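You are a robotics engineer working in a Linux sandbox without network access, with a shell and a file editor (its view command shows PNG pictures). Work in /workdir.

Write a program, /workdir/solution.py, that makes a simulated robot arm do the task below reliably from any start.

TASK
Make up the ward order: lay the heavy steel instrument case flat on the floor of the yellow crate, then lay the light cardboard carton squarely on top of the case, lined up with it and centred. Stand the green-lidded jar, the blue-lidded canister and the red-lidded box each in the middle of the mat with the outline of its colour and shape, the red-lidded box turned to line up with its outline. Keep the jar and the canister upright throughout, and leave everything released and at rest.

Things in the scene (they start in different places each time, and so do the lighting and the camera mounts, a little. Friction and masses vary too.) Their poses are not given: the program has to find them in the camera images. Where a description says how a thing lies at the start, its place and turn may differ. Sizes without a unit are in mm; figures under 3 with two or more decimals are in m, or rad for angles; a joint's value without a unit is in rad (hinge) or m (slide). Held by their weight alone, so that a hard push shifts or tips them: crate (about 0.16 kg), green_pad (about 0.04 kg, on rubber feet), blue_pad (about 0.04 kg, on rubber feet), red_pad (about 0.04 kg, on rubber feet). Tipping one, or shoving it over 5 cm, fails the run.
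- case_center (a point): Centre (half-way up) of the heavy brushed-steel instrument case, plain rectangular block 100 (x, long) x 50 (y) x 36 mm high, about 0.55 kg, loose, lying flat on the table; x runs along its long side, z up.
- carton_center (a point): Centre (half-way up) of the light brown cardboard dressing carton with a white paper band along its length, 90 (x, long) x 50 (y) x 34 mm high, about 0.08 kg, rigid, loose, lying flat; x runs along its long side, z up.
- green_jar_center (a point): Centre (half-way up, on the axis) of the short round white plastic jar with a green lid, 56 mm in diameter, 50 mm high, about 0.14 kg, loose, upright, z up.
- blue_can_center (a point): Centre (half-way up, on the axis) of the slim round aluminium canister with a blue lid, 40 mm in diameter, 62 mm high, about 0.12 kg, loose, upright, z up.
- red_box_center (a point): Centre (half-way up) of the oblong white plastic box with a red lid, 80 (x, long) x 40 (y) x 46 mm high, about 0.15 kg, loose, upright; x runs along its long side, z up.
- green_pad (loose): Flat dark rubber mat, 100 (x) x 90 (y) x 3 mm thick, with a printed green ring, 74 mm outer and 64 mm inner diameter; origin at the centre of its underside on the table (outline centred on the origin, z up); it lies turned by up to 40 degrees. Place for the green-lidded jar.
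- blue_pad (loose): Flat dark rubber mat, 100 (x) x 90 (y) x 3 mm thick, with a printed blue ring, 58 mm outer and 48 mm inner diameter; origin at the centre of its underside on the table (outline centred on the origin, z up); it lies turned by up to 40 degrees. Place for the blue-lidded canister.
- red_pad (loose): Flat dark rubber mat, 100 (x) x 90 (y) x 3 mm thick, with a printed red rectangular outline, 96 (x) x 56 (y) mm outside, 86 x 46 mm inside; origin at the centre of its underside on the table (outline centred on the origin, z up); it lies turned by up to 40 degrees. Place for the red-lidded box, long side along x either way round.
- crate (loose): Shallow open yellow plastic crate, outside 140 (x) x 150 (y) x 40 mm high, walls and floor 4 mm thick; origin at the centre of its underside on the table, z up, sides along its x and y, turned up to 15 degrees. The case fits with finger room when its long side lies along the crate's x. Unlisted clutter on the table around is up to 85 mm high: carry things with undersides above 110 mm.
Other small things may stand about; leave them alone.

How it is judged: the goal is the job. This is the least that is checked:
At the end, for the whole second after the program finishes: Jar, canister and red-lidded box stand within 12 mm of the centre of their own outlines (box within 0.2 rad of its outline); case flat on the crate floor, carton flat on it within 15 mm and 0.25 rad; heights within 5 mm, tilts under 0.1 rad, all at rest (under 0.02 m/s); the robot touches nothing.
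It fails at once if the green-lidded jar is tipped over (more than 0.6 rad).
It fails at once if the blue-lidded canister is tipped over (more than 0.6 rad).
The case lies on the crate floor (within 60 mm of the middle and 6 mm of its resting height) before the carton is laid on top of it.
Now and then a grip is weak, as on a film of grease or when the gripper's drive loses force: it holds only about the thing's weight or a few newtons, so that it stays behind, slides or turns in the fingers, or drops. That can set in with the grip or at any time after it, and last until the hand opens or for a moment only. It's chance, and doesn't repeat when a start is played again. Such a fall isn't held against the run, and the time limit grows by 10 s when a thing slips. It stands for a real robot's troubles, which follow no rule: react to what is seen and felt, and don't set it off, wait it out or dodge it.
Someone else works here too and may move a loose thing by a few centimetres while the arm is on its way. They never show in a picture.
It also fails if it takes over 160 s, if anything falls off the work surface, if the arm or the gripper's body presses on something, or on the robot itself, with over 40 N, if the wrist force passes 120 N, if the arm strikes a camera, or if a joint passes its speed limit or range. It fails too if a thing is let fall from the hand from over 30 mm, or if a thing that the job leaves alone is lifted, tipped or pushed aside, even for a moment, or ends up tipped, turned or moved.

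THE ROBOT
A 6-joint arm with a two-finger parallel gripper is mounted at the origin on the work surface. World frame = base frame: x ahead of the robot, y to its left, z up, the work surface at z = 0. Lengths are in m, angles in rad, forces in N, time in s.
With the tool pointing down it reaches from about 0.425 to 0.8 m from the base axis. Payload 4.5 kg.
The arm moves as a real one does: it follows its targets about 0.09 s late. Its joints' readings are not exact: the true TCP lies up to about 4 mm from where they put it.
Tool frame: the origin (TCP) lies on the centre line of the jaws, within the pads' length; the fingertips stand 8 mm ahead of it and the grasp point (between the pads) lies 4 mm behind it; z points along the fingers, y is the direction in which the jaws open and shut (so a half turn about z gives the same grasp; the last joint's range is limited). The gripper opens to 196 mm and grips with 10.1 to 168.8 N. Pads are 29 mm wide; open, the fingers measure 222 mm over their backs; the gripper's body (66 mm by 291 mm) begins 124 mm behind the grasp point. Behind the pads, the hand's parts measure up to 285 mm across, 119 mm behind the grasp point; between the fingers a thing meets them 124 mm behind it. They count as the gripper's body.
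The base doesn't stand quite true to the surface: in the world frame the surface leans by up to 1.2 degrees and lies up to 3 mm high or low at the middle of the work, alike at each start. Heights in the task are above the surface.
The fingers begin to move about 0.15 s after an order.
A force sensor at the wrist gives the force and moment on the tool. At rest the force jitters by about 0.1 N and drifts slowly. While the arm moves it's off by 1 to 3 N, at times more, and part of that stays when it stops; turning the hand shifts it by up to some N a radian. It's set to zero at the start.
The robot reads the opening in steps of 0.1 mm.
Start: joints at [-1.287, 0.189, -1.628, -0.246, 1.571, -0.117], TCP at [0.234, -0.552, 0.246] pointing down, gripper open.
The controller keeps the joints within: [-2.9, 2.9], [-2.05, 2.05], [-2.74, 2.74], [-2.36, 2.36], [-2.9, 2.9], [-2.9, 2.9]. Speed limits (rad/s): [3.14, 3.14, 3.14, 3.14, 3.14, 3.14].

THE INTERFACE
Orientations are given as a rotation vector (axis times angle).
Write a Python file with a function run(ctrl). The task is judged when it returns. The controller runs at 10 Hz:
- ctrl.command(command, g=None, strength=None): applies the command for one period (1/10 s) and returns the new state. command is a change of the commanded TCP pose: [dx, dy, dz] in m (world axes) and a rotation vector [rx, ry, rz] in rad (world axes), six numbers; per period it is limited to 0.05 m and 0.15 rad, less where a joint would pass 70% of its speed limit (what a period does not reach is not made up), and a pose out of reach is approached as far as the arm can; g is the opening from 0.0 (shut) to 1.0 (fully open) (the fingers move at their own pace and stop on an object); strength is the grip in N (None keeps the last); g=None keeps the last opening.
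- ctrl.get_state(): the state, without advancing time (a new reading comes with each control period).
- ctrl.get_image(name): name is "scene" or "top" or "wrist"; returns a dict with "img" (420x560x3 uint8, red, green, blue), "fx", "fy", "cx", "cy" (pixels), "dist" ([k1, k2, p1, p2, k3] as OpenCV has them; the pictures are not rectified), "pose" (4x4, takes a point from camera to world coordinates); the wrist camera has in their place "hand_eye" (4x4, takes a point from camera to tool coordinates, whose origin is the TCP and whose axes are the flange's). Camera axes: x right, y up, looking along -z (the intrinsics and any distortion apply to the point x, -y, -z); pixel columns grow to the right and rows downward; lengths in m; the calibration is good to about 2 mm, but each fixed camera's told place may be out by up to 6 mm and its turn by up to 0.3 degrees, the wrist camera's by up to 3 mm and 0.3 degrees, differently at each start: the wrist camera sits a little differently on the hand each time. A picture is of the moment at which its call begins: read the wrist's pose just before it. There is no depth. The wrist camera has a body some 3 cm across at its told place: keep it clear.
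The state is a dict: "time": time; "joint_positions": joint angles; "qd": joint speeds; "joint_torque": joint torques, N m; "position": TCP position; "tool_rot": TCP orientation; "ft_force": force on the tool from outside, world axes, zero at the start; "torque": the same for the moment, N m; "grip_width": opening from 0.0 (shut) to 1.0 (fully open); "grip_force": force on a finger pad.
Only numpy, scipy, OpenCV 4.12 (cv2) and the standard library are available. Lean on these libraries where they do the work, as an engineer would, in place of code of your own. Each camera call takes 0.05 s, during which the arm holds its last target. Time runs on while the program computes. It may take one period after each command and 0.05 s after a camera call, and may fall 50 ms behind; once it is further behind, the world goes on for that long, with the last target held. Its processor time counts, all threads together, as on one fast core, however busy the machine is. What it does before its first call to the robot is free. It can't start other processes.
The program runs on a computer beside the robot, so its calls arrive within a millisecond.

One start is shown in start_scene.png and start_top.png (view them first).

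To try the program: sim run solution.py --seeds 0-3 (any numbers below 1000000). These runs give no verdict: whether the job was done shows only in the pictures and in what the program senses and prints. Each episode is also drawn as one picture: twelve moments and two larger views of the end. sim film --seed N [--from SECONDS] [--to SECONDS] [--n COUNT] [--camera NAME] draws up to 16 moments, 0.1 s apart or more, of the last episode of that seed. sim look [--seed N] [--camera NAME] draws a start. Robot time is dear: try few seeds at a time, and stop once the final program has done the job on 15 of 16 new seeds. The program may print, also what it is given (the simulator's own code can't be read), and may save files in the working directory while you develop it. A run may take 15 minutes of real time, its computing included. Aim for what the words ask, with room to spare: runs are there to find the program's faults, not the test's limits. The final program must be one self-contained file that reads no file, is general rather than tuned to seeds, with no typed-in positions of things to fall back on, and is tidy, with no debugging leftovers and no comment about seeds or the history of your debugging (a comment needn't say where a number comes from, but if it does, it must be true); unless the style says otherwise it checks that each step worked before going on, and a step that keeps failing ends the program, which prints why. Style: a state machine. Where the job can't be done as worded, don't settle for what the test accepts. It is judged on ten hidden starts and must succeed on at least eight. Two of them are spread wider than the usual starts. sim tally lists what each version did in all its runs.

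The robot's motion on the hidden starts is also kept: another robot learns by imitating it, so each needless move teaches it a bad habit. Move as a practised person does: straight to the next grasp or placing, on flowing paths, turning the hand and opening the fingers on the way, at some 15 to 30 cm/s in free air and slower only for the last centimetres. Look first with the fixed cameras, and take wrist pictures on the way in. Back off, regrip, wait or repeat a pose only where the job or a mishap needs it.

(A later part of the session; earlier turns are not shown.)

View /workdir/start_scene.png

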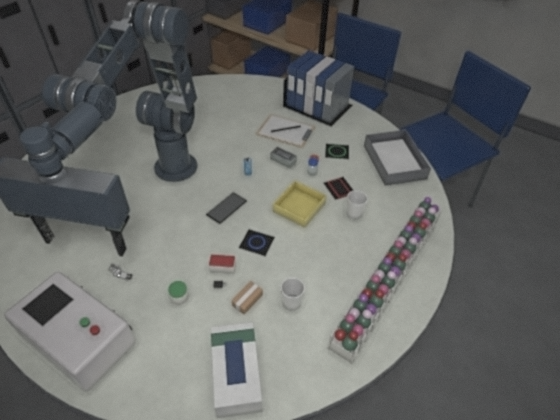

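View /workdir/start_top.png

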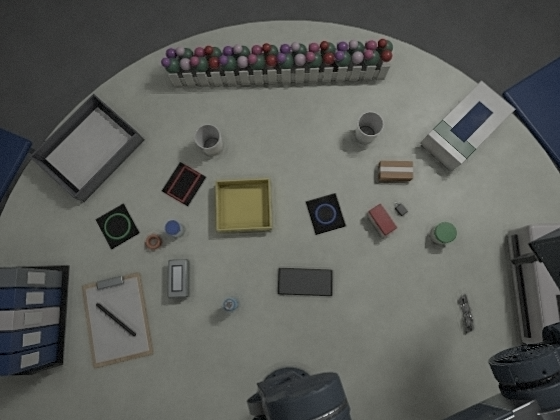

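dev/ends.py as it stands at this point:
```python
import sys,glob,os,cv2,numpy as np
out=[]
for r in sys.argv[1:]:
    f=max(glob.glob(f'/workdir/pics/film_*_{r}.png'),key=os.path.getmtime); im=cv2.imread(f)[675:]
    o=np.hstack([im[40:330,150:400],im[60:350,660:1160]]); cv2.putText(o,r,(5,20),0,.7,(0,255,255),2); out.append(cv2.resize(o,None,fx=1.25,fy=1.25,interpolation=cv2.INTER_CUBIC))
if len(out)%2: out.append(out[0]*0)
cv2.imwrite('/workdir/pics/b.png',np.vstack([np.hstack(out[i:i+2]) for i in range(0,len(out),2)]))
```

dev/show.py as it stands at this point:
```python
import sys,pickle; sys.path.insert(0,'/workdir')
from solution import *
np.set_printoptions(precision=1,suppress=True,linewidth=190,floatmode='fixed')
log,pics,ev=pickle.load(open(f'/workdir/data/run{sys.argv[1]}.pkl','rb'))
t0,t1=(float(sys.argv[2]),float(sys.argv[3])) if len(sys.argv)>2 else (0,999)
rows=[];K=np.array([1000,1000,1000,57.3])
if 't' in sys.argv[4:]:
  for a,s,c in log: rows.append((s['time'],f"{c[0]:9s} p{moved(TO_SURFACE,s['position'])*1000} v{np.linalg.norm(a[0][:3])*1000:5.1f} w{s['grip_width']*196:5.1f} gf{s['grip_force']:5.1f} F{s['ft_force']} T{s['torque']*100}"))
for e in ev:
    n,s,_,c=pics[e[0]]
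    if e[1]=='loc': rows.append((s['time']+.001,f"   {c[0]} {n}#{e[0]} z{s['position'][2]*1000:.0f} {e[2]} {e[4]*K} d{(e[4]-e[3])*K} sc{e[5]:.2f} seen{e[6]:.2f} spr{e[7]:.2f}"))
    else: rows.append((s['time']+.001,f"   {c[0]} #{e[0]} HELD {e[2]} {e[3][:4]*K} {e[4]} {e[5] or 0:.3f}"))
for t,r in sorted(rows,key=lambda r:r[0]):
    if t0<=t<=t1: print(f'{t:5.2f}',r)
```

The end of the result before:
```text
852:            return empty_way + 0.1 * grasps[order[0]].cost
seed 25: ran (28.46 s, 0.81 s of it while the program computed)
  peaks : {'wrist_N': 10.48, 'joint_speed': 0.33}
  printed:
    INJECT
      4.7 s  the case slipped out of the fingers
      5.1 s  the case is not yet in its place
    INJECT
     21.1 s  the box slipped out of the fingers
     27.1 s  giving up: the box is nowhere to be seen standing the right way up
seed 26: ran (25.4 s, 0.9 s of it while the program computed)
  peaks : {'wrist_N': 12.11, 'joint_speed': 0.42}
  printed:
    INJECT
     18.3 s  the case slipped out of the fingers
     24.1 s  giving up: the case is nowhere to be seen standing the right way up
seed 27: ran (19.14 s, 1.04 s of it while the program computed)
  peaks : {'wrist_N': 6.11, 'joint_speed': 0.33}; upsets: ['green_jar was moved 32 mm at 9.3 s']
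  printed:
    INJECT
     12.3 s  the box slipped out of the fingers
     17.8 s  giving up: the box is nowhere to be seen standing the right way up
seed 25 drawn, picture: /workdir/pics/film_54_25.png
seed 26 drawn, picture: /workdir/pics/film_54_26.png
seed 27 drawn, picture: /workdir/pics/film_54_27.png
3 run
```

```bash
cd /workdir; wc -l solution.py; python3 dev/ends.py 25 26 27; python3 dev/show.py 26 17.5 25 | cut -c1-140;  python3 dev/show.py 27 12 25 | cut -c1-140
```

View /workdir/pics/b.png

```text
1093 solution.py
17.99    carry #25 HELD case [  -0.4    0.7  -24.5 -179.6] sag 5.9 True ref 0.89 0.000
18.74    find wrist#26 z148 case [484.7 252.5  -0.0 -99.7] d[-41.0 -80.7  -0.0 -13.6] sc0.61 seen0.62 spr0.31
19.49    find wrist#27 z194 case [465.1 290.2  -0.0 -10.0] d[-60.6 -43.1  -0.0  76.2] sc0.49 seen0.89 spr0.35
19.81    find wrist#30 z193 case [482.1 267.5  -0.0 -99.4] d[-43.6 -65.7  -0.0 -13.3] sc0.51 seen0.93 spr0.30
24.05    find wrist#33 z194 case [482.3 267.5  -0.0 -99.8] d[-43.4 -65.8  -0.0 -13.7] sc0.49 seen0.95 spr0.31
12.73    find wrist#18 z158 box [419.8  74.1   4.0 -15.0] d[0.0 0.0 0.0 0.0] sc0.00 seen0.38 sprinf
13.58    find wrist#19 z195 box [612.6 160.2   4.0 -15.0] d[192.8  86.1  -0.0  -0.0] sc0.31 seen0.70 spr1.12
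13.93    find wrist#22 z195 box [604.7 150.8   4.0 -48.5] d[184.9  76.7  -0.0 -33.5] sc0.34 seen0.70 spr1.13
17.79    find wrist#25 z195 box [612.4 159.9   4.0 -15.2] d[192.6  85.8  -0.0  -0.2] sc0.32 seen0.70 spr1.11
```

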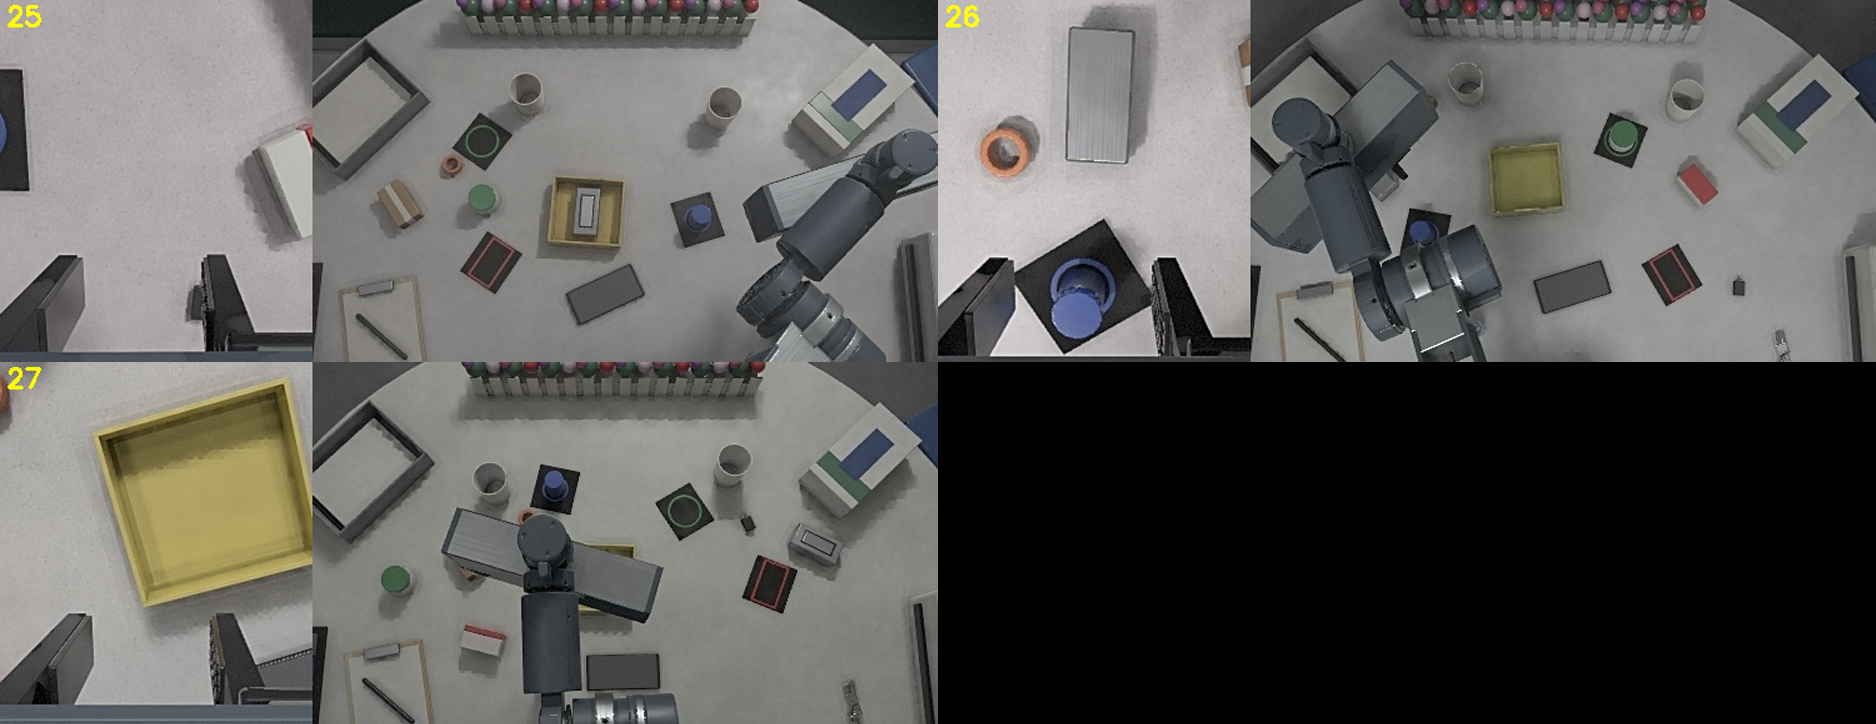

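```bash
cd /workdir; sed -n 1,560p solution.py
```

```bash
cd /workdir; sed -n 560,1100p solution.py
```

```text
"""Make up the ward order: case and carton into the crate, jar, canister and box onto their mats.

Things are found by fitting their known outlines to the fixed cameras' pictures and are followed
with the wrist camera on the way in. A state machine (class Job) picks and places them one by one.
Unless said otherwise, poses are (x, y, z, yaw) in the surface frame, whose z = 0 is the table top.
"""
import copy
import itertools
from collections import Counter, deque
from dataclasses import dataclass
from enum import Enum, auto

import cv2
import numpy as np
from scipy import fft, ndimage
from scipy.spatial.transform import Rotation

cv2.setNumThreads(1)

# ---------------------------------------------------------------- cell and hand

TICK = 0.1
STROKE = 0.196          # full opening of the jaws
TIP = 0.008             # fingertips ahead of the TCP
FINGER_WIDTH = 0.029
FINGER_THICKNESS = 0.013
REACH = (0.33, 0.90)    # distances from the base at which things are looked for
WORK_AREA = np.array([0.55, 0.0, 0.0]), (0.35, 0.68)    # centre and half size


def transform(rotation, position):
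    matrix = np.eye(4)
    matrix[:3, :3], matrix[:3, 3] = rotation.as_matrix(), position
    return matrix


# The table top in the robot's world frame, measured by touching it with the fingertips.
SURFACE = transform(Rotation.from_rotvec([-0.0047, 0.0085, 0.0]), [0.0, 0.0, 0.0068])
TO_SURFACE = np.linalg.inv(SURFACE)
# Half turn between the tool frame and the hand frame, which has z up and shuts its jaws along y.
FLIP = np.diag([1.0, -1.0, -1.0, 1.0])


def wrap(angle, period=2 * np.pi):
    return (angle + period / 2) % period - period / 2


def turn(yaw):
    return np.array([[np.cos(yaw), -np.sin(yaw)], [np.sin(yaw), np.cos(yaw)]])


def block(xs, ys, zs):
    return np.array(list(itertools.product(xs, ys, zs)))


def moved(matrix, points):
    return points @ matrix[:3, :3].T + matrix[:3, 3]


def place_points(points, pose):
    """Points given in a thing's own frame, in the frame of its pose."""
    return np.c_[points[:, :2] @ turn(pose[3]).T, points[:, 2]] + pose[:3]


# ---------------------------------------------------------------- what the things look like

# Directions in the space of View.picture: (log brightness, red - green, blue - green).
LIGHT = (1.0, 0.0, 0.0)
DARK = (-1.0, 0.0, 0.0)
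GREEN = (0.0, -0.7, -0.5)
BLUE = (0.0, -0.3, 1.0)
RED = (0.0, 1.0, 0.2)
YELLOW = (0.0, 0.0, -1.0)
BROWN = (0.0, 0.7, -0.5)
PAPER = (0.5, -0.5, 0.5)


def circle(diameter, count=40):
    """Points on an outline, and their outward normals."""
    angles = np.linspace(0, 2 * np.pi, count, endpoint=False)
    normals = np.c_[np.cos(angles), np.sin(angles)]
    return normals * diameter / 2, normals


def rectangle(length, width, along=12, across=8):
    """Points on an outline, and their outward normals."""
    xs, ys = (np.linspace(-0.42, 0.42, n) * side for n, side in ((along, length), (across, width)))
    points = np.r_[np.c_[xs, np.full(along, width / 2)], np.c_[np.full(across, length / 2), ys]]
    normals = np.r_[np.tile([0.0, 1.0], (along, 1)), np.tile([1.0, 0.0], (across, 1))]
    return np.r_[points, -points], np.r_[normals, -normals]


def beside_band(points, normals):
    """The part of the carton's outline that its paper band doesn't cross."""
    brown = np.abs(points[:, 1]) > 0.009
    return points[brown], normals[brown]


@dataclass
class Mark:
    """A visible contour: the rim of a patch of colour, or a line of that colour if line > 0."""
    outline: tuple
    height: float
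    colour: tuple           # how it differs from its surroundings; None if that depends on the light
    contrast: float         # the contrast at which a point counts as fully seen
    depth: float = 0.0      # how far the patch goes on down the sides
    line: float = 0.0       # width of the line
    any_edge: bool = False  # once roughly placed, any change of colour counts

    def contour(self, pose, eye, scale=1.0):
        """Points and normals of the contour as it shows from the place eye."""
        points, normals = self.outline
        points = place_points(np.c_[points * scale, np.full(len(points), self.height)], pose)
        normals = np.c_[normals @ turn(pose[3]).T, np.zeros(len(points))]
        points[np.sum((eye - points) * normals, axis=1) > 0, 2] -= self.depth
        return points, normals


@dataclass(eq=False)
class Model:
    name: str
    size: tuple
    marks: list
    round: bool = False

    def footprint(self, margin=0.0):
        length, width = np.array(self.size[:2]) + 2 * margin
        if self.round:
            return circle(length, 16)[0]
        return np.array([[1, 1], [-1, 1], [-1, -1], [1, -1]]) * [length / 2, width / 2]

    def corners(self, pose, margin=0.0):
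        flat = self.footprint(margin)
        levels = [np.c_[flat, np.full(len(flat), z)] for z in (0.0, self.size[2])]
        return place_points(np.vstack(levels), pose)


def mat(name, outline, colour):
    return Model(name, (0.100, 0.090, 0.003), [
        Mark(outline, 0.003, tuple(np.add(LIGHT, colour)), 0.25, line=0.005),
        Mark(rectangle(0.100, 0.090, 8, 8), 0.003, DARK, 0.3, 0.003)])


CASE = Model("case", (0.100, 0.050, 0.036), [
    Mark(rectangle(0.068, 0.028, 16, 8), 0.036, DARK, 0.2, line=0.003),
    Mark(rectangle(0.098, 0.048, 8, 5), 0.036, None, 0.15, any_edge=True)])
CARTON = Model("carton", (0.090, 0.050, 0.034), [
    Mark(rectangle(0.090, 0.0145, 12, 0), 0.034, PAPER, 0.12),
    Mark(beside_band(*rectangle(0.090, 0.050, 10, 12)), 0.034, BROWN, 0.12, 0.034, any_edge=True)])
JAR = Model("jar", (0.056, 0.056, 0.050), [Mark(circle(0.0545, 48), 0.050, GREEN, 0.08, 0.010)], round=True)
CANISTER = Model("canister", (0.040, 0.040, 0.062), [Mark(circle(0.039, 48), 0.062, BLUE, 0.12, 0.008)], round=True)
BOX = Model("box", (0.080, 0.040, 0.046), [Mark(rectangle(0.079, 0.039), 0.046, RED, 0.12, 0.008)])
CRATE = Model("crate", (0.140, 0.150, 0.040), [Mark(rectangle(0.140, 0.150, 16, 16), 0.040, YELLOW, 0.08, 0.040)])
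CRATE_FLOOR = 0.004
GREEN_MAT = mat("green mat", circle(0.069), GREEN)
BLUE_MAT = mat("blue mat", circle(0.053), BLUE)
RED_MAT = mat("red mat", rectangle(0.091, 0.051), RED)
MODELS = (CRATE, GREEN_MAT, BLUE_MAT, RED_MAT, JAR, CANISTER, BOX, CARTON, CASE)
DESTINATION = {CASE: CRATE, CARTON: CASE, JAR: GREEN_MAT, CANISTER: BLUE_MAT, BOX: RED_MAT}
# Pale cups hardly differ from the table in colour, so this kind of clutter is known by its rim.
CUP = Model("cup", (0.072, 0.072, 0.085), [Mark(circle(0.066), 0.085, LIGHT, 0.08, line=0.003),
                                           Mark(circle(0.061), 0.085, DARK, 0.1)], round=True)


# ---------------------------------------------------------------- vision

class View:
    """An undistorted, white-balanced picture, with its camera's pose and the parts that are hidden."""

    maps = {}

    def __init__(self, shot, camera_pose):
        self.intrinsics = np.array([[shot["fx"], 0, shot["cx"]], [0, shot["fy"], shot["cy"]], [0, 0, 1]])
        shape = shot["img"].shape[:2]
        key = (self.intrinsics.tobytes(), tuple(shot["dist"]))
        if key not in self.maps:
            self.maps[key] = cv2.initUndistortRectifyMap(self.intrinsics, np.asarray(shot["dist"]), None,
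                                                         self.intrinsics, shape[::-1], cv2.CV_16SC2)
        picture = cv2.remap(shot["img"], *self.maps[key], cv2.INTER_LINEAR, borderMode=cv2.BORDER_REPLICATE)
        table = np.percentile(picture[40:280:6, 100:460:6].reshape(-1, 3), 60, axis=0)
        mixing = np.array([[0.3, 0.59, 0.11], [1, -1, 0], [0, -1, 1]]) / np.maximum(table, 10)
        self.picture = cv2.transform(picture.astype(np.float32), mixing)
        self.picture[..., 0] = np.log(self.picture[..., 0] + 0.12)
        self.clear = np.pad(np.ones((shape[0] - 8, shape[1] - 8), np.uint8), 4)
        self.put_camera(camera_pose)

    def put_camera(self, camera_pose):
        self.camera_pose, self.eye = camera_pose, camera_pose[:3, 3]
        self.projection = self.intrinsics @ (FLIP @ np.linalg.inv(camera_pose))[:3]

    def project(self, points):
        rays = points @ self.projection[:, :3].T + self.projection[:, 3]
        return rays[..., :2] / np.maximum(rays[..., 2:], 1e-3)

    def pixel_size(self, point):
        return np.linalg.norm(point[:3] - self.eye) / self.intrinsics[0, 0]

    def hide(self, corners):
        """Mark the convex solid with these corners as standing in the way."""
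        cv2.fillConvexPoly(self.clear, cv2.convexHull(self.project(corners).round().astype(np.int32)), 0)

    def sample(self, points):
        """Colours at a grid of points, and whether each point is in clear view."""
        pixels = self.project(points).astype(np.float32)
        return (cv2.remap(self.picture, pixels, None, cv2.INTER_LINEAR),
                cv2.remap(self.clear, pixels, None, cv2.INTER_NEAREST) > 0)

    def plan(self, corner, shape, step, z):
        """The picture laid on the level z, and its clear part; columns run along x, rows along y."""
        cells = np.array([[step, 0, corner[0]], [0, step, corner[1]], [0, 0, z], [0, 0, 1]])
        homography, size = self.projection @ cells, tuple(int(n) for n in shape)
        return (cv2.warpPerspective(self.picture, homography, size, flags=cv2.INTER_LINEAR | cv2.WARP_INVERSE_MAP,
                                    borderMode=cv2.BORDER_REPLICATE),
                cv2.warpPerspective(self.clear, homography, size, flags=cv2.INTER_NEAREST | cv2.WARP_INVERSE_MAP))


@dataclass
class Fit:
    pose: np.ndarray
    scale: float        # apparent size, which takes up errors in the camera's height and focal length
    score: float        # share of the contour in clear view that was found
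    seen: float         # share of the contour that is in clear view
    spread: float       # error of the position, as a multiple of the error of one contour point

    @property
    def good(self):
        return self.score > 0.6 and self.seen > 0.15 and self.spread < 0.9


def propose(view, model, centre, half_size, yaws, count):
    """The likeliest poses around centre, by correlating a plan view with the model's marks."""
    z = centre[2] + model.size[2]
    step = max(0.002, 0.85 * view.pixel_size(np.r_[centre[:2], z]))
    border = int(np.hypot(*model.size[:2]) / 2 / step) + 6
    half = np.round(np.asarray(half_size) / step).astype(int)
    origin = centre[:2] - half * step
    colours, clear = view.plan(origin - border * step, 2 * (half + border) + 1, step, z)
    clear = cv2.erode(clear, np.ones((3, 3), np.uint8))
    marks = [mark for mark in model.marks if mark.colour]
    layers = []
    for mark in marks:
        layer = cv2.transform(colours, np.float32([mark.colour]))
        layer = cv2.GaussianBlur(layer, (0, 0), 0.6) - cv2.GaussianBlur(layer, (0, 0), 2.5)
        layers.append(layer / (np.abs(layer) + 0.4 * mark.contrast) * clear)
    shape = [fft.next_fast_len(n, True) for n in clear.shape]
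    spectra, scores = fft.rfft2(np.array(layers), shape), []
    for yaw in yaws:
        kernel = np.zeros((len(marks), 2 * border + 1, 2 * border + 1), np.float32)
        for index, mark in enumerate(marks):
            points, normals = mark.contour(np.r_[centre[:3], yaw], view.eye)
            points = view.eye + (points - view.eye) * (z - view.eye[2]) / (points[:, 2:] - view.eye[2])
            taps = ((-2, -0.5), (0, 1), (2, -0.5)) if mark.line else ((-1.3, 0.7), (1.3, -0.7))
            for offset, weight in taps:
                cells = ((points - centre[:3]) / step + offset * normals)[:, :2] + border
                cells = np.clip(cells.round().astype(int), 0, 2 * border)
                np.add.at(kernel[index], (cells[:, 1], cells[:, 0]), weight)
        correlation = fft.irfft2(np.sum(spectra * fft.rfft2(kernel, shape).conj(), axis=0), shape)
        scores.append(correlation[:2 * half[1] + 1, :2 * half[0] + 1])
    scores = np.array(scores)
    best, poses = scores.max(axis=0), []
    xs, ys = (origin[i] + step * np.arange(best.shape[1 - i]) for i in (0, 1))
    if np.hypot(*centre[:2]) > REACH[0]:    # not so for poses in the hand frame
        radius = np.hypot(xs[None], ys[:, None])
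        best[(radius < REACH[0]) | (radius > REACH[1])] = -1e3
    for _ in range(count):
        column, row = cv2.minMaxLoc(best)[3]
        poses.append(np.array([xs[column], ys[row], centre[2], yaws[scores[:, row, column].argmax()]]))
        cv2.circle(best, (column, row), int(0.015 / step), -1e3, -1)
    return poses


def edge_response(colours, mark, sigma):
    """How much each place in rows of colours, sampled outwards every half pixel, looks like the mark."""
    taps = np.arange(-int(5 * sigma), int(5 * sigma) + 1) * 0.5 / sigma
    kernel = ((1 - taps ** 2) if mark.line else -taps) * np.exp(-0.5 * taps ** 2)
    kernel -= kernel.mean()
    response = cv2.filter2D(colours, -1, kernel[None] * 2 / np.abs(kernel).sum())
    return (np.abs(response).max(axis=2) if mark.any_edge else response @ mark.colour) / mark.contrast


def filled(colours, mark, samples):
    """How far (0 to 1) the mark's colour fills the samples just inside each place in rows of colours."""
    saturation = colours @ mark.colour * np.exp(-colours[..., 0])
    lowest = ndimage.minimum_filter1d(saturation, samples, origin=(samples - 1) // 2, mode="nearest")
    return np.clip(np.roll(lowest, 4, axis=1) / mark.contrast, 0, 1)


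def find_contour(view, model, pose, scale, reach):
    """Look for the marks up to reach pixels to either side of where the pose puts them.

    Returns, for the points in clear view: their places and normals, the offsets along the normals
    at which the mark was found, its strength (0 to 1) and blur there; and the share of points in view.
    """
    pixel = view.pixel_size(pose)
    span = np.arange(-reach - 16, reach + 12.1, 0.5)
    window = np.abs(span) <= reach
    offsets, rows, total = span[window], [], 0
    for mark in model.marks:
        points, normals = mark.contour(pose, view.eye, scale)
        total += len(points)
        blur = 0.9 if mark.any_edge or mark.colour[0] else 1.4   # the cameras blur hue more than brightness
        sigma = max(blur, 0.5 * mark.line / pixel)
        colours, clear = view.sample(points[:, None] + normals[:, None] * (span * pixel)[:, None])
        response = edge_response(colours, mark, sigma)[:, window]
        crests = (response[:, 1:-1] >= np.maximum(response[:, :-2], response[:, 2:])) * response[:, 1:-1]
        if mark.depth and not mark.colour[0]:
            crests *= filled(colours, mark, int(np.clip(0.012 / pixel, 2, 24)))[:, window][:, 1:-1]
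        peak = (crests * (1 - 0.4 * (offsets[1:-1] / reach) ** 2)).argmax(axis=1)
        each = np.arange(len(points))
        before, at, after = (response[each, peak + k] for k in range(3))
        fraction = np.clip(0.5 * (after - before) / np.maximum(2 * at - before - after, 1e-6), -1, 1)
        found = np.c_[points, normals, offsets[peak + 1] + 0.5 * fraction,
                      np.clip(crests[each, peak], 0, 1), np.full(len(points), blur)]
        rows.append(found[clear[:, np.abs(span) <= reach + 1.5 * sigma].all(axis=1)])
    rows = np.vstack(rows)
    return rows[:, :3], rows[:, 3:6], rows[:, 6], rows[:, 7], rows[:, 8], len(rows) / total


# How firmly a fit holds on to its starting x, y, z, yaw and scale, against a contour point's weight of 1.
ON_ITS_LEVEL = np.array([0.05, 0.05, 1e3, 0.3, 1.8])
JUST_GRIPPED = np.array([0.5, 0.5, 1e3, 0.5, 1.8])
IN_THE_HAND = np.array([1e3, 0.5, 0.05, 0.5, 1e3])


def refine(view, model, pose, stiffness=ON_ITS_LEVEL, scale=1.0):
    """Fit the pose to the contour in the picture."""
    pose, pixel, lever = np.array(pose, float), view.pixel_size(pose), model.size[0] / 2
    prior, total = np.diag(np.maximum(stiffness, [0, 0, 0, 1e3 * model.round, 0])), np.zeros(5)
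    for reach in (max(3.0, round(0.005 / pixel)), 3.0, 2.5):
        points, normals, offsets, strength, blur, seen = find_contour(view, model, pose, scale, reach)
        if strength.sum() < 4:
            return Fit(pose, scale, 0.0, seen, np.inf)
        arms, sight = (points - pose[:3]) / lever, view.eye - points
        jacobian = np.c_[normals[:, :2], -np.sum(normals * sight, axis=1) / sight[:, 2],
                         arms[:, 0] * normals[:, 1] - arms[:, 1] * normals[:, 0], np.sum(arms * normals, axis=1)]
        change = np.zeros(5)
        for tolerance in np.array([2.0, 0.6, 0.4, 0.3]) * reach:
            weights = strength / np.hypot(1, (offsets - jacobian @ change) / tolerance)
            change = np.linalg.lstsq(np.r_[jacobian * weights[:, None], prior],
                                     np.r_[offsets * weights, -prior @ total], rcond=None)[0]
        total += change
        pose += change[:4] * pixel / [1, 1, 1, lever]
        scale += change[4] * pixel / lever
    found = strength * np.exp(-((offsets - jacobian @ change) / (1.5 * blur)) ** 4)
    covariance = np.linalg.inv((jacobian.T * found) @ jacobian + prior ** 2)
    return Fit(pose, scale, found.mean(), seen, np.sqrt(np.linalg.eigvalsh(covariance[:2, :2])[1]))


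def yaws_about(model, yaw, half_range):
    return [yaw] if model.round else yaw + np.arange(-half_range, half_range + 1e-6, 0.15)


def locate(view, model, pose, distance, half_range):
    """The best fit within distance and half_range of the pose expected, which is slightly favoured."""
    fits = [refine(view, model, start) for start in
            [pose] + propose(view, model, pose, (distance, distance), yaws_about(model, pose[3], half_range), 2)]
    merits = [fit.score * min(fit.seen, 0.4) ** 0.5 * (1.0 if fit.good else 0.5) for fit in fits]
    return fits[np.argmax(np.array(merits) * [1.06, 1, 1])]


def isolation(view, model, pose):
    """For a round lid: 1 if its colour is strong in the middle and absent all round it, 0 if not."""
    ring = np.c_[circle(model.size[0], 24)[0], np.zeros(24)]
    points = pose[:3] + [0, 0, model.size[2]] + np.array([0.3 * ring, 1.6 * ring])
    inside, outside = view.sample(points)[0] @ model.marks[0].colour
    return np.clip(1 - np.percentile(outside, 85) / max(inside.mean(), 0.05), 0, 1)


def search(top, scene, model):
    """Find a thing anywhere within reach in the top view, with the scene view as a second witness."""
    best, best_merit = None, 0.0
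    for start in propose(top, model, *WORK_AREA, yaws_about(model, 0.0, 0.45 if model is CRATE else 1.5), 6):
        fit = refine(top, model, propose(top, model, start, (0.015, 0.015), yaws_about(model, start[3], 0.15), 1)[0])
        merit = fit.score * (isolation(top, model, fit.pose) ** 0.5 if model.round else 1.0)
        if merit < 0.7 or not fit.good:
            continue
        witness = refine(scene, model, propose(scene, model, fit.pose, (0.02, 0.02), [fit.pose[3]], 1)[0])
        merit = merit * fit.seen + 0.3 * witness.score
        if merit > best_merit:
            best, best_merit = fit.pose, merit
        if merit > 1.1:
            break
    return best


class FreeSpace:
    """A plan of the clutter, for telling how much room the fingers have."""

    SHAPE, STEP = (380, 720), 0.002

    def __init__(self, top, poses):
        self.corner = np.array([0.15, -0.72])
        for model, pose in poses.items():
            top.hide(model.corners(pose, 0.006))
        colours, clear = top.plan(self.corner, self.SHAPE, self.STEP, 0.015)
        colours = cv2.GaussianBlur(colours, (0, 0), 1.2)
        table = cv2.resize(ndimage.percentile_filter(colours[::16, ::16, 0], 65, 9), self.SHAPE)
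        odd = (np.hypot(colours[..., 1], colours[..., 2]) > 0.09) | (colours[..., 0] < table - 0.65)
        self.clutter = cv2.morphologyEx(odd * clear, cv2.MORPH_OPEN, np.ones((4, 4), np.uint8))
        cups = []
        for start in propose(top, CUP, *WORK_AREA, [0.0], 4):
            fit = refine(top, CUP, start)
            if fit.score > 0.68 and all(np.linalg.norm(fit.pose - cup) > CUP.size[0] for cup in cups):
                cups.append(fit.pose)
                self.draw(self.clutter, CUP, fit.pose)

    def draw(self, plan, model, pose):
        cells = (model.corners(pose)[:, :2] - self.corner) / self.STEP
        outline = cv2.convexHull(cells.round().astype(np.int32))
        cv2.drawContours(plan, [outline], 0, 1, 2 if model is CRATE else cv2.FILLED)

    def gauge(self, obstacles):
        """A function giving the room at points (..., 2): their distance from clutter and these things."""
        plan = self.clutter.copy()
        for model, pose in obstacles.items():
            self.draw(plan, model, pose)
        outside, inside = (cv2.distanceTransform(part, cv2.DIST_L2, 5) for part in (1 - plan, plan))
        distance = (outside - inside) * self.STEP

        def room(points):
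            cells = np.moveaxis((points - self.corner) / self.STEP, -1, 0)[::-1]
            return ndimage.map_coordinates(distance, cells, order=1, mode="nearest")
        return room


# ---------------------------------------------------------------- the arm

CLUTTER_HEIGHT = 0.085
SAFE_HEIGHT = 0.122     # of the fingertips, or of the underside of the load, between places
WAITING_HEIGHT = 0.09   # of the same, over a goal that the wrist camera has yet to confirm
TRAVEL_SPEED = 0.28
LIFT_SPEED = 0.23
TURN_SPEED = 1.4
NEAR_SPEED = 0.10       # over the last NEAR of a descent
NEAR = 0.02
TOUCH_SPEED = 0.010
SIDESTEP = 0.015        # the largest correction made without first rising clear of the clutter
INNER_RADIUS, OUTER_RADIUS = 0.425, 0.78
WRIST_RANGE = 2.0       # how far the hand is turned from pointing its camera away from the base


def bearing(point):
    return np.arctan2(point[1], point[0])


def heading(start, goal):
    """Direction of the shortest way from start to goal that keeps out of the zone round the base."""
    chord = goal - start
    radius = min(INNER_RADIUS, np.linalg.norm(start), np.linalg.norm(goal))
    nearest = start + chord * np.clip(-start @ chord / max(chord @ chord, 1e-12), 0, 1)
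    angle = bearing(chord)
    if np.linalg.norm(nearest) < radius - 1e-3:
        side = np.sign(bearing(goal) - bearing(start))
        angle = bearing(start) + side * (np.pi - np.arcsin(radius / np.linalg.norm(start)))
    return np.array([np.cos(angle), np.sin(angle)])


class Arm:
    """Moves the hand smoothly after a lead point, which is steered anew in every period.

    The commanded pose is a weighted mean of the lead's last places. That rounds the corners of the
    path and ramps the speed, also when the goal changes on the way.
    """

    WEIGHTS = np.array([1, 2, 3, 2, 1]) / 9

    def __init__(self, ctrl):
        self.ctrl, self.state = ctrl, ctrl.get_state()
        self.commanded = self.tool()
        self.opening, self.strength = STROKE, None
        self.forces = deque([0.0], maxlen=9)
        self.ticks_since_picture, self.last_view = 0, None
        self.halt(self.pose)
        self.wrist_view()

    def tool(self):
        return transform(Rotation.from_rotvec(self.state["tool_rot"]), self.state["position"])

    @property
    def frame(self):
        """The hand frame in the surface frame."""
        return TO_SURFACE @ self.tool() @ FLIP

    @property
    def pose(self):
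        frame = self.frame
        ahead = bearing(frame[:2, 3])
        return np.r_[frame[:3, 3], ahead + wrap(bearing(frame[:2, 0]) - ahead)]

    @property
    def width(self):
        return self.state["grip_width"] * STROKE

    @property
    def push(self):
        """The upward force on the hand that has newly arisen."""
        return self.forces[-1] - np.median(self.forces)

    def halt(self, pose=None):
        """Stop at once, at the commanded pose unless another is given."""
        self.lead = np.array(self.WEIGHTS @ self.trail if pose is None else pose)
        self.trail = deque([self.lead.copy()] * len(self.WEIGHTS), maxlen=len(self.WEIGHTS))

    def step(self):
        self.trail.append(self.lead.copy())
        pose = self.WEIGHTS @ self.trail
        target = SURFACE @ transform(Rotation.from_euler("z", pose[3]), pose[:3]) @ FLIP
        rotation = Rotation.from_matrix(target[:3, :3] @ self.commanded[:3, :3].T).as_rotvec()
        self.state = self.ctrl.command(np.r_[target[:3, 3] - self.commanded[:3, 3], rotation],
                                       float(np.clip(self.opening / STROKE, 0, 1)), self.strength)
        self.commanded = target
        if np.ptp(self.trail, axis=0).max() == 0 and np.linalg.norm(self.state["position"] - target[:3, 3]) > 0.004:
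            self.commanded = self.tool()    # the controller has cut an order short, and won't make it up
        self.forces.append(self.state["ft_force"][2])
        self.ticks_since_picture += 1

    def wait(self, seconds):
        for _ in range(round(seconds / TICK)):
            self.step()

    def climb(self, z, time=TICK, speed=LIFT_SPEED):
        """Take the lead up or down towards z for up to this time; returns the time left over."""
        change = np.clip(z - self.lead[2], -speed * time, speed * time)
        self.lead[2] += change
        return max(time - abs(change) / speed, 0.0)

    def over(self, goal):
        return np.linalg.norm(goal[:2] - self.lead[:2]) < SIDESTEP and abs(goal[3] - self.lead[3]) < 0.15

    def steer(self, goal, cruise, floor=None):
        """One period of the way to goal: up to the cruise height, across, and down, but not below floor."""
        time = TICK
        if not self.over(goal):
            time = self.climb(max(cruise, self.lead[2]))
            distance = np.linalg.norm(goal[:2] - self.lead[:2])
            needed = max(distance / TRAVEL_SPEED, abs(goal[3] - self.lead[3]) / TURN_SPEED)
            share = min(time / needed, 1.0)
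            self.lead[:2] += share * distance * heading(self.lead[:2], goal[:2])
            self.lead[2] -= min(share * (self.lead[2] - cruise), 0.5 * LIFT_SPEED * time)
            self.lead[3] += share * (goal[3] - self.lead[3])
            time -= share * needed
        if self.over(goal):
            self.lead[[0, 1, 3]] = goal[[0, 1, 3]]
            if floor is not None:
                self.climb(floor, time)
            else:
                time = self.climb(min(goal[2] + NEAR, max(self.lead[2], goal[2])), time)
                self.climb(goal[2], time, NEAR_SPEED)
        self.step()

    def fixed_view(self, name):
        shot = self.ctrl.get_image(name)
        view = View(shot, TO_SURFACE @ shot["pose"])
        view.hide(moved(self.frame, block((-0.04, 0.04), (-0.15, 0.15), (0.115, 0.22))))
        return view

    def hand_view(self):
        """A wrist picture in the hand frame, with the gripper's body marked as standing in the way."""
        self.state = self.ctrl.get_state()
        shot = self.ctrl.get_image("wrist")
```

```text
        shot = self.ctrl.get_image("wrist")
        self.ticks_since_picture = 0
        view = View(shot, FLIP @ shot["hand_eye"])
        view.hide(block((-0.04, 0.033), (-0.15, 0.15), (0.133, 0.15)))
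        return view

    def wrist_view(self, hand_view=None):
        """A wrist picture in the surface frame, with the fingers marked as well."""
        view, half = hand_view or self.hand_view(), self.width / 2
        for side in (-1, 1):
            view.hide(block((-0.017, 0.017), (side * (half - 0.002), side * (half + 0.016)), (-0.009, 0.13)))
            view.hide(block((-0.03, 0.034), (side * (half + 0.005), side * (half + 0.08)), (0.12, 0.13)))
        self.last_view = copy.copy(view)
        view.put_camera(self.frame @ view.camera_pose)
        return view

    def would_see(self, model, pose):
        """The share of a thing's top that a wrist picture taken now would show."""
        top = model.corners(pose, -0.01)[len(model.footprint()):]
        return self.last_view.sample(moved(np.linalg.inv(self.frame), top)[None])[1].mean()


# ---------------------------------------------------------------- grasps

GRIP_FORCE = {CASE: 45.0, CARTON: 20.0, JAR: 20.0, CANISTER: 20.0, BOX: 20.0}
GRIP_HEIGHT = {CASE: 0.018, CARTON: 0.018, JAR: 0.024, CANISTER: 0.032, BOX: 0.022}   # TCP above the underside
RELEASE_GAP = 0.006


@dataclass
class Grasp:
    yaw: float      # of the hand
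    shift: float    # from the thing's centre, along the pads
    span: float     # of the thing, between the pads
    gap: float      # between each open finger and the thing
    cost: float = 0.0

    def hand_pose(self, model, pose):
        yaw = self.yaw if model.round else self.yaw + wrap(pose[3] - self.yaw, np.pi / 2)
        return np.r_[pose[:2] + turn(yaw)[:, 0] * self.shift, pose[2] + GRIP_HEIGHT[model], yaw]


def crowding(room, hand, opening):
    """A cost that grows as the open fingers come close to something."""
    across = opening / 2 + np.array([0.0, 0.5, 1.0]) * FINGER_THICKNESS
    points = np.array(list(itertools.product(np.linspace(-0.5, 0.5, 4) * FINGER_WIDTH, np.r_[across, -across])))
    return (max(0.014 - room(points @ turn(hand[3]).T + hand[:2]).min(), 0.0) / 0.005) ** 2


def turning(yaw, from_yaw, point):
    """A cost for turning the hand to yaw at this point, with the wrist's range in mind."""
    twist = abs(yaw - bearing(point))
    return 0.5 * abs(yaw - from_yaw) + max(twist - 1.2, 0.0) + (np.inf if twist > WRIST_RANGE else 0.0)


def choose_grasp(model, pose, home, room, from_yaw):
    """The grasp that best leaves the fingers room and spares the hand turning, here and on the way home."""
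    length, width = model.size[:2]
    if model.round:
        ways = [(from_yaw + step, 0.0, width, 0.0) for step in np.radians(np.arange(-180, 180, 10))]
    else:
        along = from_yaw + wrap(pose[3] - from_yaw, np.pi)
        ways = [(along + k * np.pi, shift, width, 60 * abs(shift))
                for k in (-1, 0, 1) for shift in np.linspace(-0.24, 0.24, 7) * length]
        if model is not CASE:   # held by its ends, the case would leave the fingers no room in the crate
            ways += [(along + k * np.pi / 2, 0.0, length, 2.0) for k in (-3, -1, 1, 3)]
    grasps = []
    for yaw, shift, span, awkwardness in ways:
        cost = awkwardness + turning(yaw, from_yaw, pose)
        if not model.round:
            cost += min(turning(yaw + wrap(home[3] - pose[3], np.pi) + k * np.pi, yaw, home) for k in (-1, 0, 1))
        for gap, tightness in ((0.010, 0.0), (0.008, 0.3), (0.006, 1.2)) if np.isfinite(cost) else ():
            grasp = Grasp(yaw, shift, span, gap)
            grasp.cost = cost + tightness + crowding(room, grasp.hand_pose(model, pose), span + 2 * gap)
            grasps.append(grasp)
    return min(grasps, key=lambda grasp: grasp.cost)


# ---------------------------------------------------------------- the job

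MAX_ATTEMPTS = 5
STEP_TIME = 15.0                # the longest that any one step may take
PLACED_WITHIN = 0.007, 0.1      # distance and angle from where a thing belongs
HOVER = 0.003                   # height from which a thing is lowered by feel


class State(Enum):
    SURVEY = auto()
    CHOOSE = auto()
    APPROACH = auto()
    GRIP = auto()
    CARRY = auto()
    PUT_BACK = auto()
    SET_DOWN = auto()
    RELEASE = auto()
    FIND = auto()
    INSPECT = auto()
    DONE = auto()


class GiveUp(Exception):
    """A step keeps failing."""


class Layout:
    """Where each thing was last seen, and the room between the things."""

    def __init__(self, poses, free_space):
        self.poses, self.free_space = poses, free_space
        self.unconfirmed = set(poses)   # not yet seen with the wrist camera
        self.offsets = []               # of the wrist camera's findings from the top camera's
        self.bias = np.zeros(2)

    def observe(self, view, model, distance=0.06, half_range=0.45, ignore=0.0):
        """Update a thing's pose from a wrist view; returns how far off it was, or None if it isn't seen."""
        before = self.poses[model]
        fit = locate(view, model, before, distance, half_range)
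        offset = fit.pose[:2] - before[:2]
        shift = np.linalg.norm(offset)
        if not fit.good or (shift > 0.012 and (fit.score < 0.75 or fit.seen < 0.35)):
            return None
        if shift >= ignore:
            self.poses[model] = fit.pose
        if model in self.unconfirmed:
            self.unconfirmed.remove(model)
            if shift < 0.014:
                self.correct_survey(offset)
        if model is CRATE and shift > 0.008 and self.poses[CASE][2] > 0:
            self.poses[CASE][:2] += offset
        return shift

    def correct_survey(self, offset):
        """Move all that only the top camera has seen by that camera's error, as known so far."""
        self.offsets.append(self.bias + offset)
        change = np.median(self.offsets, axis=0) - self.bias
        self.bias += change
        self.free_space.corner += change
        for model in self.unconfirmed:
            self.poses[model][:2] += change

    def home(self, thing):
        """Where a thing belongs."""
        support = DESTINATION[thing]
        return self.poses[support] + [0, 0, CRATE_FLOOR if support is CRATE else support.size[2], 0]

    def level_under(self, thing):
        """The height of what lies under a thing's centre."""
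        levels = [0.0]
        for model in (GREEN_MAT, BLUE_MAT, RED_MAT, CRATE, CASE):
            pose = self.poses[model]
            offset = turn(-pose[3]) @ (self.poses[thing] - pose)[:2]
            if model is not thing and np.all(np.abs(offset) < np.array(model.size[:2]) / 2):
                levels.append(pose[2] + (CRATE_FLOOR if model is CRATE else model.size[2]))
        return max(levels)

    def is_placed(self, thing):
        error = self.poses[thing] - self.home(thing)
        distance, angle = (0.02, 0.25) if thing is CASE else PLACED_WITHIN
        return (np.linalg.norm(error[:2]) < distance and abs(error[2]) < 0.002
                and (thing.round or abs(wrap(error[3], np.pi)) < angle))

    def room_around(self, thing, level):
        """The gauge of room for fingers that hold this thing while it stands at this level."""
        tips = level + GRIP_HEIGHT[thing] - TIP
        return self.free_space.gauge({model: pose for model, pose in self.poses.items()
                                      if model is not thing and pose[2] + model.size[2] > tips - 0.004})

    def grasp_for(self, thing, from_yaw):
        pose = self.poses[thing]
        return choose_grasp(thing, pose, self.home(thing), self.room_around(thing, pose[2]), from_yaw)


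class Load:
    """The thing in the hand: its pose in the hand frame, and whether it has slipped."""

    def __init__(self, thing, expected, view):
        self.thing = thing
        self.reference = refine(view, thing, expected, JUST_GRIPPED)
        self.pose = self.reference.pose if self.reference.score > 0.6 else expected
        self.sag = 0.0          # how far it has slid down in the fingers
        self.slipped = False

    def watch(self, view, lifted):
        """Follow the sag in a view in the hand frame, and mark the load there as standing in the way."""
        reference = self.reference

        def fit_from(sag):
            return refine(view, self.thing, reference.pose - [0, 0, sag, 0], IN_THE_HAND, reference.scale)

        if reference.score > 0.6:
            fit = fit_from(self.sag)
            if fit.score < 0.8 * reference.score:
                fit = max([fit] + [fit_from(sag) for sag in (0.01, 0.02, 0.03)], key=lambda fit: fit.score)
            sag = reference.pose[2] - fit.pose[2]
            possible = min(lifted + 0.004, self.thing.size[2])
            if fit.score > 0.7 * reference.score and (0.003 if self.slipped else 0.008) < sag < possible:
                self.sag, self.slipped = sag, True
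        view.hide(self.thing.corners(self.pose - [0, 0, self.sag, 0], 0.003))

    def carried_by(self, hand):
        """Its pose when the hand has this one."""
        return np.r_[place_points(self.pose[None, :3], hand)[0], hand[3] + self.pose[3]]

    def hand_pose(self, pose, yaw):
        """The hand pose, turned to about yaw, that gives it this pose."""
        if not self.thing.round:
            yaw += wrap(pose[3] - self.pose[3] - yaw, np.pi)
        return np.r_[pose[:3] - self.carried_by(np.array([0, 0, 0, yaw]))[:3], yaw]


class Job:
    """One method for each state, which does its step, checks it and returns the next state."""

    def __init__(self, ctrl):
        self.arm = Arm(ctrl)
        self.layout = None
        self.waiting = set(DESTINATION)
        self.attempts = Counter()
        self.thing = None       # the one being dealt with
        self.just_found = None  # a thing that the wrist camera has just found again
        self.grasp = None
        self.load = None
        self.goal = None        # hand pose at which the load is to touch down

    def run(self):
        state = State.SURVEY
        while state is not State.DONE:
            state = getattr(self, state.name.lower())()

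    def say(self, text):
        print(f"{self.arm.state['time']:5.1f} s  {text}")

    def count_attempt(self, what):
        self.attempts[what] += 1
        if self.attempts[what] > MAX_ATTEMPTS:
            raise GiveUp(f"failed {MAX_ATTEMPTS} times to {what}")

    def periods(self, what):
        """Loop over the control periods of a step, which must end in good time."""
        yield from range(round(STEP_TIME / TICK))
        raise GiveUp(f"could not {what} the {self.thing.name} within {STEP_TIME:.0f} s")

    def picture_is_due(self, model, goal, sighted):
        """Each picture checks the arm for a moment, so they are taken sparingly and only if they show the model."""
        arm = self.arm
        distance = np.linalg.norm(arm.pose[:2] - goal[:2])
        if arm.over(goal):
            return arm.ticks_since_picture >= 3 and (distance < 0.04 or not sighted and self.in_sight(model))
        return arm.ticks_since_picture >= (8 if sighted else 3) and distance < 0.16 and self.in_sight(model)

    def in_sight(self, model):
        return self.arm.would_see(model, self.layout.poses[model]) > 0.6

    def hand_is_empty(self):
        return self.arm.width < self.grasp.span - 0.012

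    def open_fingers(self):
        """Open them a little, and wait until they have let go."""
        self.arm.opening = max(self.arm.width, self.grasp.span) + 2 * RELEASE_GAP
        for _ in self.periods("let go of"):
            self.arm.step()
            if self.arm.width > self.arm.opening - 1.6 * RELEASE_GAP:
                return

    def survey(self):
        """Find everything with the fixed cameras."""
        top, scene = self.arm.fixed_view("top"), self.arm.fixed_view("scene")
        poses = {}
        for model in MODELS:
            poses[model] = search(top, scene, model)
            if poses[model] is None:
                poses[model] = search(scene, top, model)
            if poses[model] is None:
                self.count_attempt(f"find the {model.name}")
                return State.SURVEY
        self.layout = Layout(poses, FreeSpace(top, poses))
        return State.CHOOSE

    def choose(self):
        """Take next the thing that starts the shortest round and leaves the fingers room."""
        if not self.waiting:
            return State.INSPECT
        hand, poses = self.arm.lead, self.layout.poses
        waiting = [thing for thing in DESTINATION if thing in self.waiting]
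        grasps = {thing: self.layout.grasp_for(thing, hand[3])
                  for thing in waiting if thing is not CARTON or CASE not in waiting}

        def cost(order):
            if CASE in order and CARTON in order and order.index(CARTON) < order.index(CASE):
                return np.inf
            ends = [hand] + [poses[CRATE if thing is CARTON else DESTINATION[thing]] for thing in order]
            empty_way = sum(np.linalg.norm(poses[thing][:2] - end[:2]) for thing, end in zip(order, ends))
            return empty_way + 0.1 * grasps[order[0]].cost

        self.thing = self.thing if self.thing in grasps else min(itertools.permutations(waiting), key=cost)[0]
        self.grasp = grasps[self.thing]
        return State.APPROACH

    def approach(self):
        """Go to the thing and down around it, following it and its neighbours with the wrist camera."""
        arm, layout, thing = self.arm, self.layout, self.thing
        self.count_attempt(f"bring the {thing.name} to its place")
        sighted, self.just_found = self.just_found is thing, None
        neighbours = [other for other in (CRATE, *DESTINATION) if other in self.waiting - {thing} or other is CRATE]
        misses = 0
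        for _ in self.periods("reach"):
            goal = self.grasp.hand_pose(thing, layout.poses[thing])
            distance = np.linalg.norm(arm.pose[:2] - goal[:2])
            above = arm.pose[2] - TIP - layout.poses[thing][2] - thing.size[2]
            if above > 0.012 and self.picture_is_due(thing, goal, sighted):
                view = arm.wrist_view()
                # From close up the fingers hide part of the thing: only a real move counts then.
                shifts = [layout.observe(view, thing, ignore=0.006 if sighted and above < 0.04 else 0.0)]
                sighted |= shifts[0] is not None
                if sighted and layout.is_placed(thing):
                    return self.take_stock()
                misses += not sighted and distance < 0.02
                for other in list(neighbours):
                    if np.linalg.norm((layout.poses[other] - goal)[:2]) < 0.08 + other.size[0] and self.in_sight(other):
                        neighbours.remove(other)
                        shifts.append(layout.observe(view, other))
                if any(shift and shift > 0.008 for shift in shifts):
                    self.grasp = layout.grasp_for(thing, goal[3])
                goal = self.grasp.hand_pose(thing, layout.poses[thing])
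                if above < 0.04 and np.linalg.norm(goal[:2] - arm.lead[:2]) > self.grasp.gap:
                    arm.halt()
            if misses > 1:
                return State.FIND
            opening = self.grasp.span + 2 * self.grasp.gap
            if arm.pose[2] > CLUTTER_HEIGHT + TIP or arm.over(goal):
                arm.opening = opening
            ready = sighted and abs(arm.width - opening) < 0.04
            arm.steer(goal, SAFE_HEIGHT + TIP, None if ready else WAITING_HEIGHT + TIP)
            if arm.push > 12:
                self.say(f"the fingers met something on the way to the {thing.name}")
                arm.halt(arm.pose + [0, 0, 0.002, 0])
                self.go_and_look(goal[:2])
                return State.FIND
            if np.allclose(arm.lead, goal) and arm.pose[2] < goal[2] + 0.006:
                return State.GRIP

    def grip(self):
        """Shut the fingers, and check that the thing is between them."""
        arm, thing = self.arm, self.thing
        arm.opening, arm.strength = 0.0, GRIP_FORCE[thing]
        for _ in range(8):
            arm.step()
            if arm.state["grip_force"] > 0.7 * arm.strength or self.hand_is_empty():
                break
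        if abs(arm.width - self.grasp.span) > 0.005:
            self.say(f"missed the {thing.name}")
            return State.FIND
        hand, pose = arm.pose, self.layout.poses[thing]
        expected = np.r_[turn(-hand[3]) @ (pose[:2] - hand[:2]), pose[2] - hand[2], pose[3] - hand[3]]
        self.load, self.goal = Load(thing, expected, arm.hand_view()), hand
        self.layout.poses[thing] = self.load.carried_by(hand)
        return State.CARRY

    def carry(self):
        """Take the thing to just above its place, watching both it and the place."""
        arm, layout, thing, load = self.arm, self.layout, self.thing, self.load
        origin, yaw, sighted, misses = self.goal, self.release_yaw(), False, 0
        for period in self.periods("carry"):
            goal = load.hand_pose(layout.home(thing), yaw)
            distance, above = np.linalg.norm(arm.pose[:2] - goal[:2]), arm.pose[2] - goal[2]
            look_ahead = above > 0.02 and self.picture_is_due(DESTINATION[thing], goal, sighted)
            if look_ahead or period == 3 or arm.ticks_since_picture >= (3 if load.slipped else 10):
                view = arm.hand_view()
                load.watch(view, arm.pose[2] - origin[2])
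                if distance < 0.2:
                    sighted |= self.watch_place(arm.wrist_view(view))
                    misses += not sighted and distance < 0.02
                goal = load.hand_pose(layout.home(thing), yaw)
            hover = goal + [0, 0, HOVER + (load.sag + 0.008 if load.slipped else 0.0), 0]
            hang = load.sag - load.pose[2]
            arm.steer(hover, SAFE_HEIGHT + hang, None if sighted or misses > 1 else WAITING_HEIGHT + hang)
            load.slipped |= arm.state["grip_force"] < 0.8 * arm.strength
            if self.hand_is_empty():
                return self.dropped()
            if load.slipped and np.linalg.norm(arm.pose[:2] - origin[:2]) < 0.004 and not arm.over(goal):
                self.goal = origin
                return State.PUT_BACK
            if arm.over(goal) and arm.lead[2] < hover[2] + 1e-4:
                self.goal = goal
                return State.SET_DOWN

    def watch_place(self, view):
        """Follow what the thing is to be put on. The carton may hide the case, but not the crate round it."""
        support = DESTINATION[self.thing]
        return (self.layout.observe(view, support) is not None
                or support is CASE and self.layout.observe(view, CRATE) is not None)

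    def release_yaw(self):
        """The turn of the hand at the thing's place: the least that leaves the fingers room."""
        hand, home = self.arm.lead, self.layout.home(self.thing)
        room = self.layout.room_around(self.thing, home[2])
        steps = np.radians(np.arange(-180, 181, 10 if self.thing.round else 180))
        goals = [self.load.hand_pose(home, hand[3] + step) for step in steps]
        return min(goals, key=lambda goal: turning(goal[3], hand[3], goal)
                   + crowding(room, goal, self.grasp.span + 2 * RELEASE_GAP))[3]

    def dropped(self):
        self.say(f"the {self.thing.name} slipped out of the fingers")
        self.layout.poses[self.thing][:2] = self.load.carried_by(self.arm.pose)[:2]
        return State.FIND

    def put_back(self):
        """The grip has gone weak before the thing has left its spot: stand it there again and regrip."""
        arm, load = self.arm, self.load
        self.say(f"the grip on the {self.thing.name} is weak")
        self.count_attempt(f"get a firm grip on the {self.thing.name}")
        arm.halt(np.r_[self.goal[:2], arm.pose[2], self.goal[3]])
        for _ in self.periods("put back"):
            if arm.pose[2] < self.goal[2] + 0.002 or (arm.push > 6 and arm.pose[2] < self.goal[2] + 0.035):
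                break
            arm.climb(self.goal[2], speed=NEAR_SPEED if arm.lead[2] > self.goal[2] + load.sag + NEAR else 0.04)
            arm.step()
            if self.hand_is_empty():
                arm.halt()
                return self.dropped()
        arm.halt(np.r_[self.goal[:2], arm.pose[2], self.goal[3]])
        self.open_fingers()
        while arm.pose[2] > self.goal[2] + 0.003 and arm.push < 12:
            arm.climb(self.goal[2], speed=NEAR_SPEED)
            arm.step()
        return State.GRIP

    def set_down(self):
        """Lower the thing until its support is felt, or until it must be resting on it."""
        arm = self.arm
        for _ in self.periods("set down"):
            height = arm.pose[2] - self.goal[2]
            if (arm.push > 3 and arm.pose[2] < arm.lead[2] + 0.012) or arm.push > 10 or height < -0.005:
                break
            if arm.pose[2] < arm.lead[2] + 0.012:
                arm.lead[2] -= TOUCH_SPEED * TICK * (2 if arm.lead[2] > self.goal[2] + HOVER + 0.001 else 1)
            arm.step()
            if self.hand_is_empty():
                arm.halt()
                return self.dropped()
        arm.halt(np.r_[arm.lead[:2], arm.pose[2] + 0.0002, arm.lead[3]])
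        return State.RELEASE

    def release(self):
        """Let go, and check on the way up that the thing stands where it should."""
        arm, layout, thing = self.arm, self.layout, self.thing
        layout.poses[thing] = self.load.carried_by(np.r_[arm.pose[:2], self.goal[2], arm.pose[3]])
        self.open_fingers()
        clear = max(SAFE_HEIGHT + TIP, arm.lead[2] + 0.085)
        while arm.lead[2] < clear:
            arm.climb(clear + 1e-6)
            arm.step()
        view = arm.wrist_view()
        if layout.observe(view, thing, 0.03) is None:
            return State.FIND
        view.hide(thing.corners(layout.poses[thing], 0.002))
        layout.observe(view, DESTINATION[thing], 0.03, ignore=0.006 if thing is CARTON else 0.0)
        return self.take_stock()

    def take_stock(self):
        placed = self.layout.is_placed(self.thing)
        if placed:
            self.waiting.discard(self.thing)
        self.say(f"the {self.thing.name} is {'in' if placed else 'not yet in its'} place")
        return State.CHOOSE

    def find(self):
        """Look for a thing that is not where it was expected: from here, from above, then from afar."""
        arm, layout, thing = self.arm, self.layout, self.thing
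        arm.opening = self.grasp.span + 2 * self.grasp.gap
        arm.wait(0.4)
        for attempt in range(4):
            if attempt:
                if attempt > 1:
                    self.search_from_afar(stand_aside=attempt > 2)
                self.go_and_look(layout.poses[thing][:2] - 0.04 * turn(arm.lead[3])[:, 0])
            view = arm.wrist_view()
            layout.poses[thing][2] = layout.level_under(thing)
            if layout.observe(view, thing, 0.2 if attempt else 0.08, 1.5) is not None:
                layout.poses[thing][2] = layout.level_under(thing)
                if layout.observe(view, thing, 0.02) is not None:
                    self.just_found = thing
                    return self.take_stock()
        raise GiveUp(f"the {thing.name} is nowhere to be seen standing the right way up")

    def go_and_look(self, point):
        """Bring the hand to rest well above a point, or as near to it as the arm reaches."""
        arm = self.arm
        point = point * np.clip(np.linalg.norm(point), INNER_RADIUS, OUTER_RADIUS) / np.linalg.norm(point)
        goal = np.r_[point, SAFE_HEIGHT + 0.07, np.clip(arm.lead[3], bearing(point) - 1.5, bearing(point) + 1.5)]
        for _ in self.periods("get a view of"):
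            arm.steer(goal, goal[2], floor=goal[2])
            if np.linalg.norm(arm.pose - goal) < 0.02:
                return

    def search_from_afar(self, stand_aside):
        """Look for the thing with the fixed cameras, which the arm may first have to make way for."""
        arm, poses = self.arm, self.layout.poses
        if stand_aside:
            side = -1 if poses[self.thing][1] > 0 else 1
            self.go_and_look(0.5 * turn(bearing(poses[self.thing]) + side * 0.9)[:, 0])
        pose = search(arm.fixed_view("top"), arm.fixed_view("scene"), self.thing)
        if pose is not None:
            poses[self.thing] = pose

    def inspect(self):
        """Check with the fixed cameras that nothing has been shifted since it was put in its place."""
        self.arm.wait(0.4)
        views, poses = [self.arm.fixed_view("top"), self.arm.fixed_view("scene")], self.layout.poses
        for thing in (other for other in DESTINATION if other not in (CASE, self.thing)):
            base = CRATE if thing is CARTON else DESTINATION[thing]
            for view in views:
                fit = locate(view, thing, poses[thing], 0.06, 0.45)
                if fit.score < 0.8 or fit.seen < 0.7:
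                    continue
                view.hide(thing.corners(fit.pose))
                base_fit = locate(view, base, poses[base], 0.06, 0.3)
                if base_fit.good and base_fit.score > 0.8:
                    shift = (fit.pose - poses[thing] - base_fit.pose + poses[base])[:2]
                    if np.linalg.norm(shift) > 0.011:
                        self.say(f"the {thing.name} has been shifted")
                        poses[thing][:2] += shift
                        self.waiting.add(thing)
                    break
        return State.CHOOSE if self.waiting else State.DONE


def run(ctrl):
    job = Job(ctrl)
    try:
        job.run()
        job.say("the order is made up")
    except GiveUp as reason:
        job.say(f"giving up: {reason}")
```

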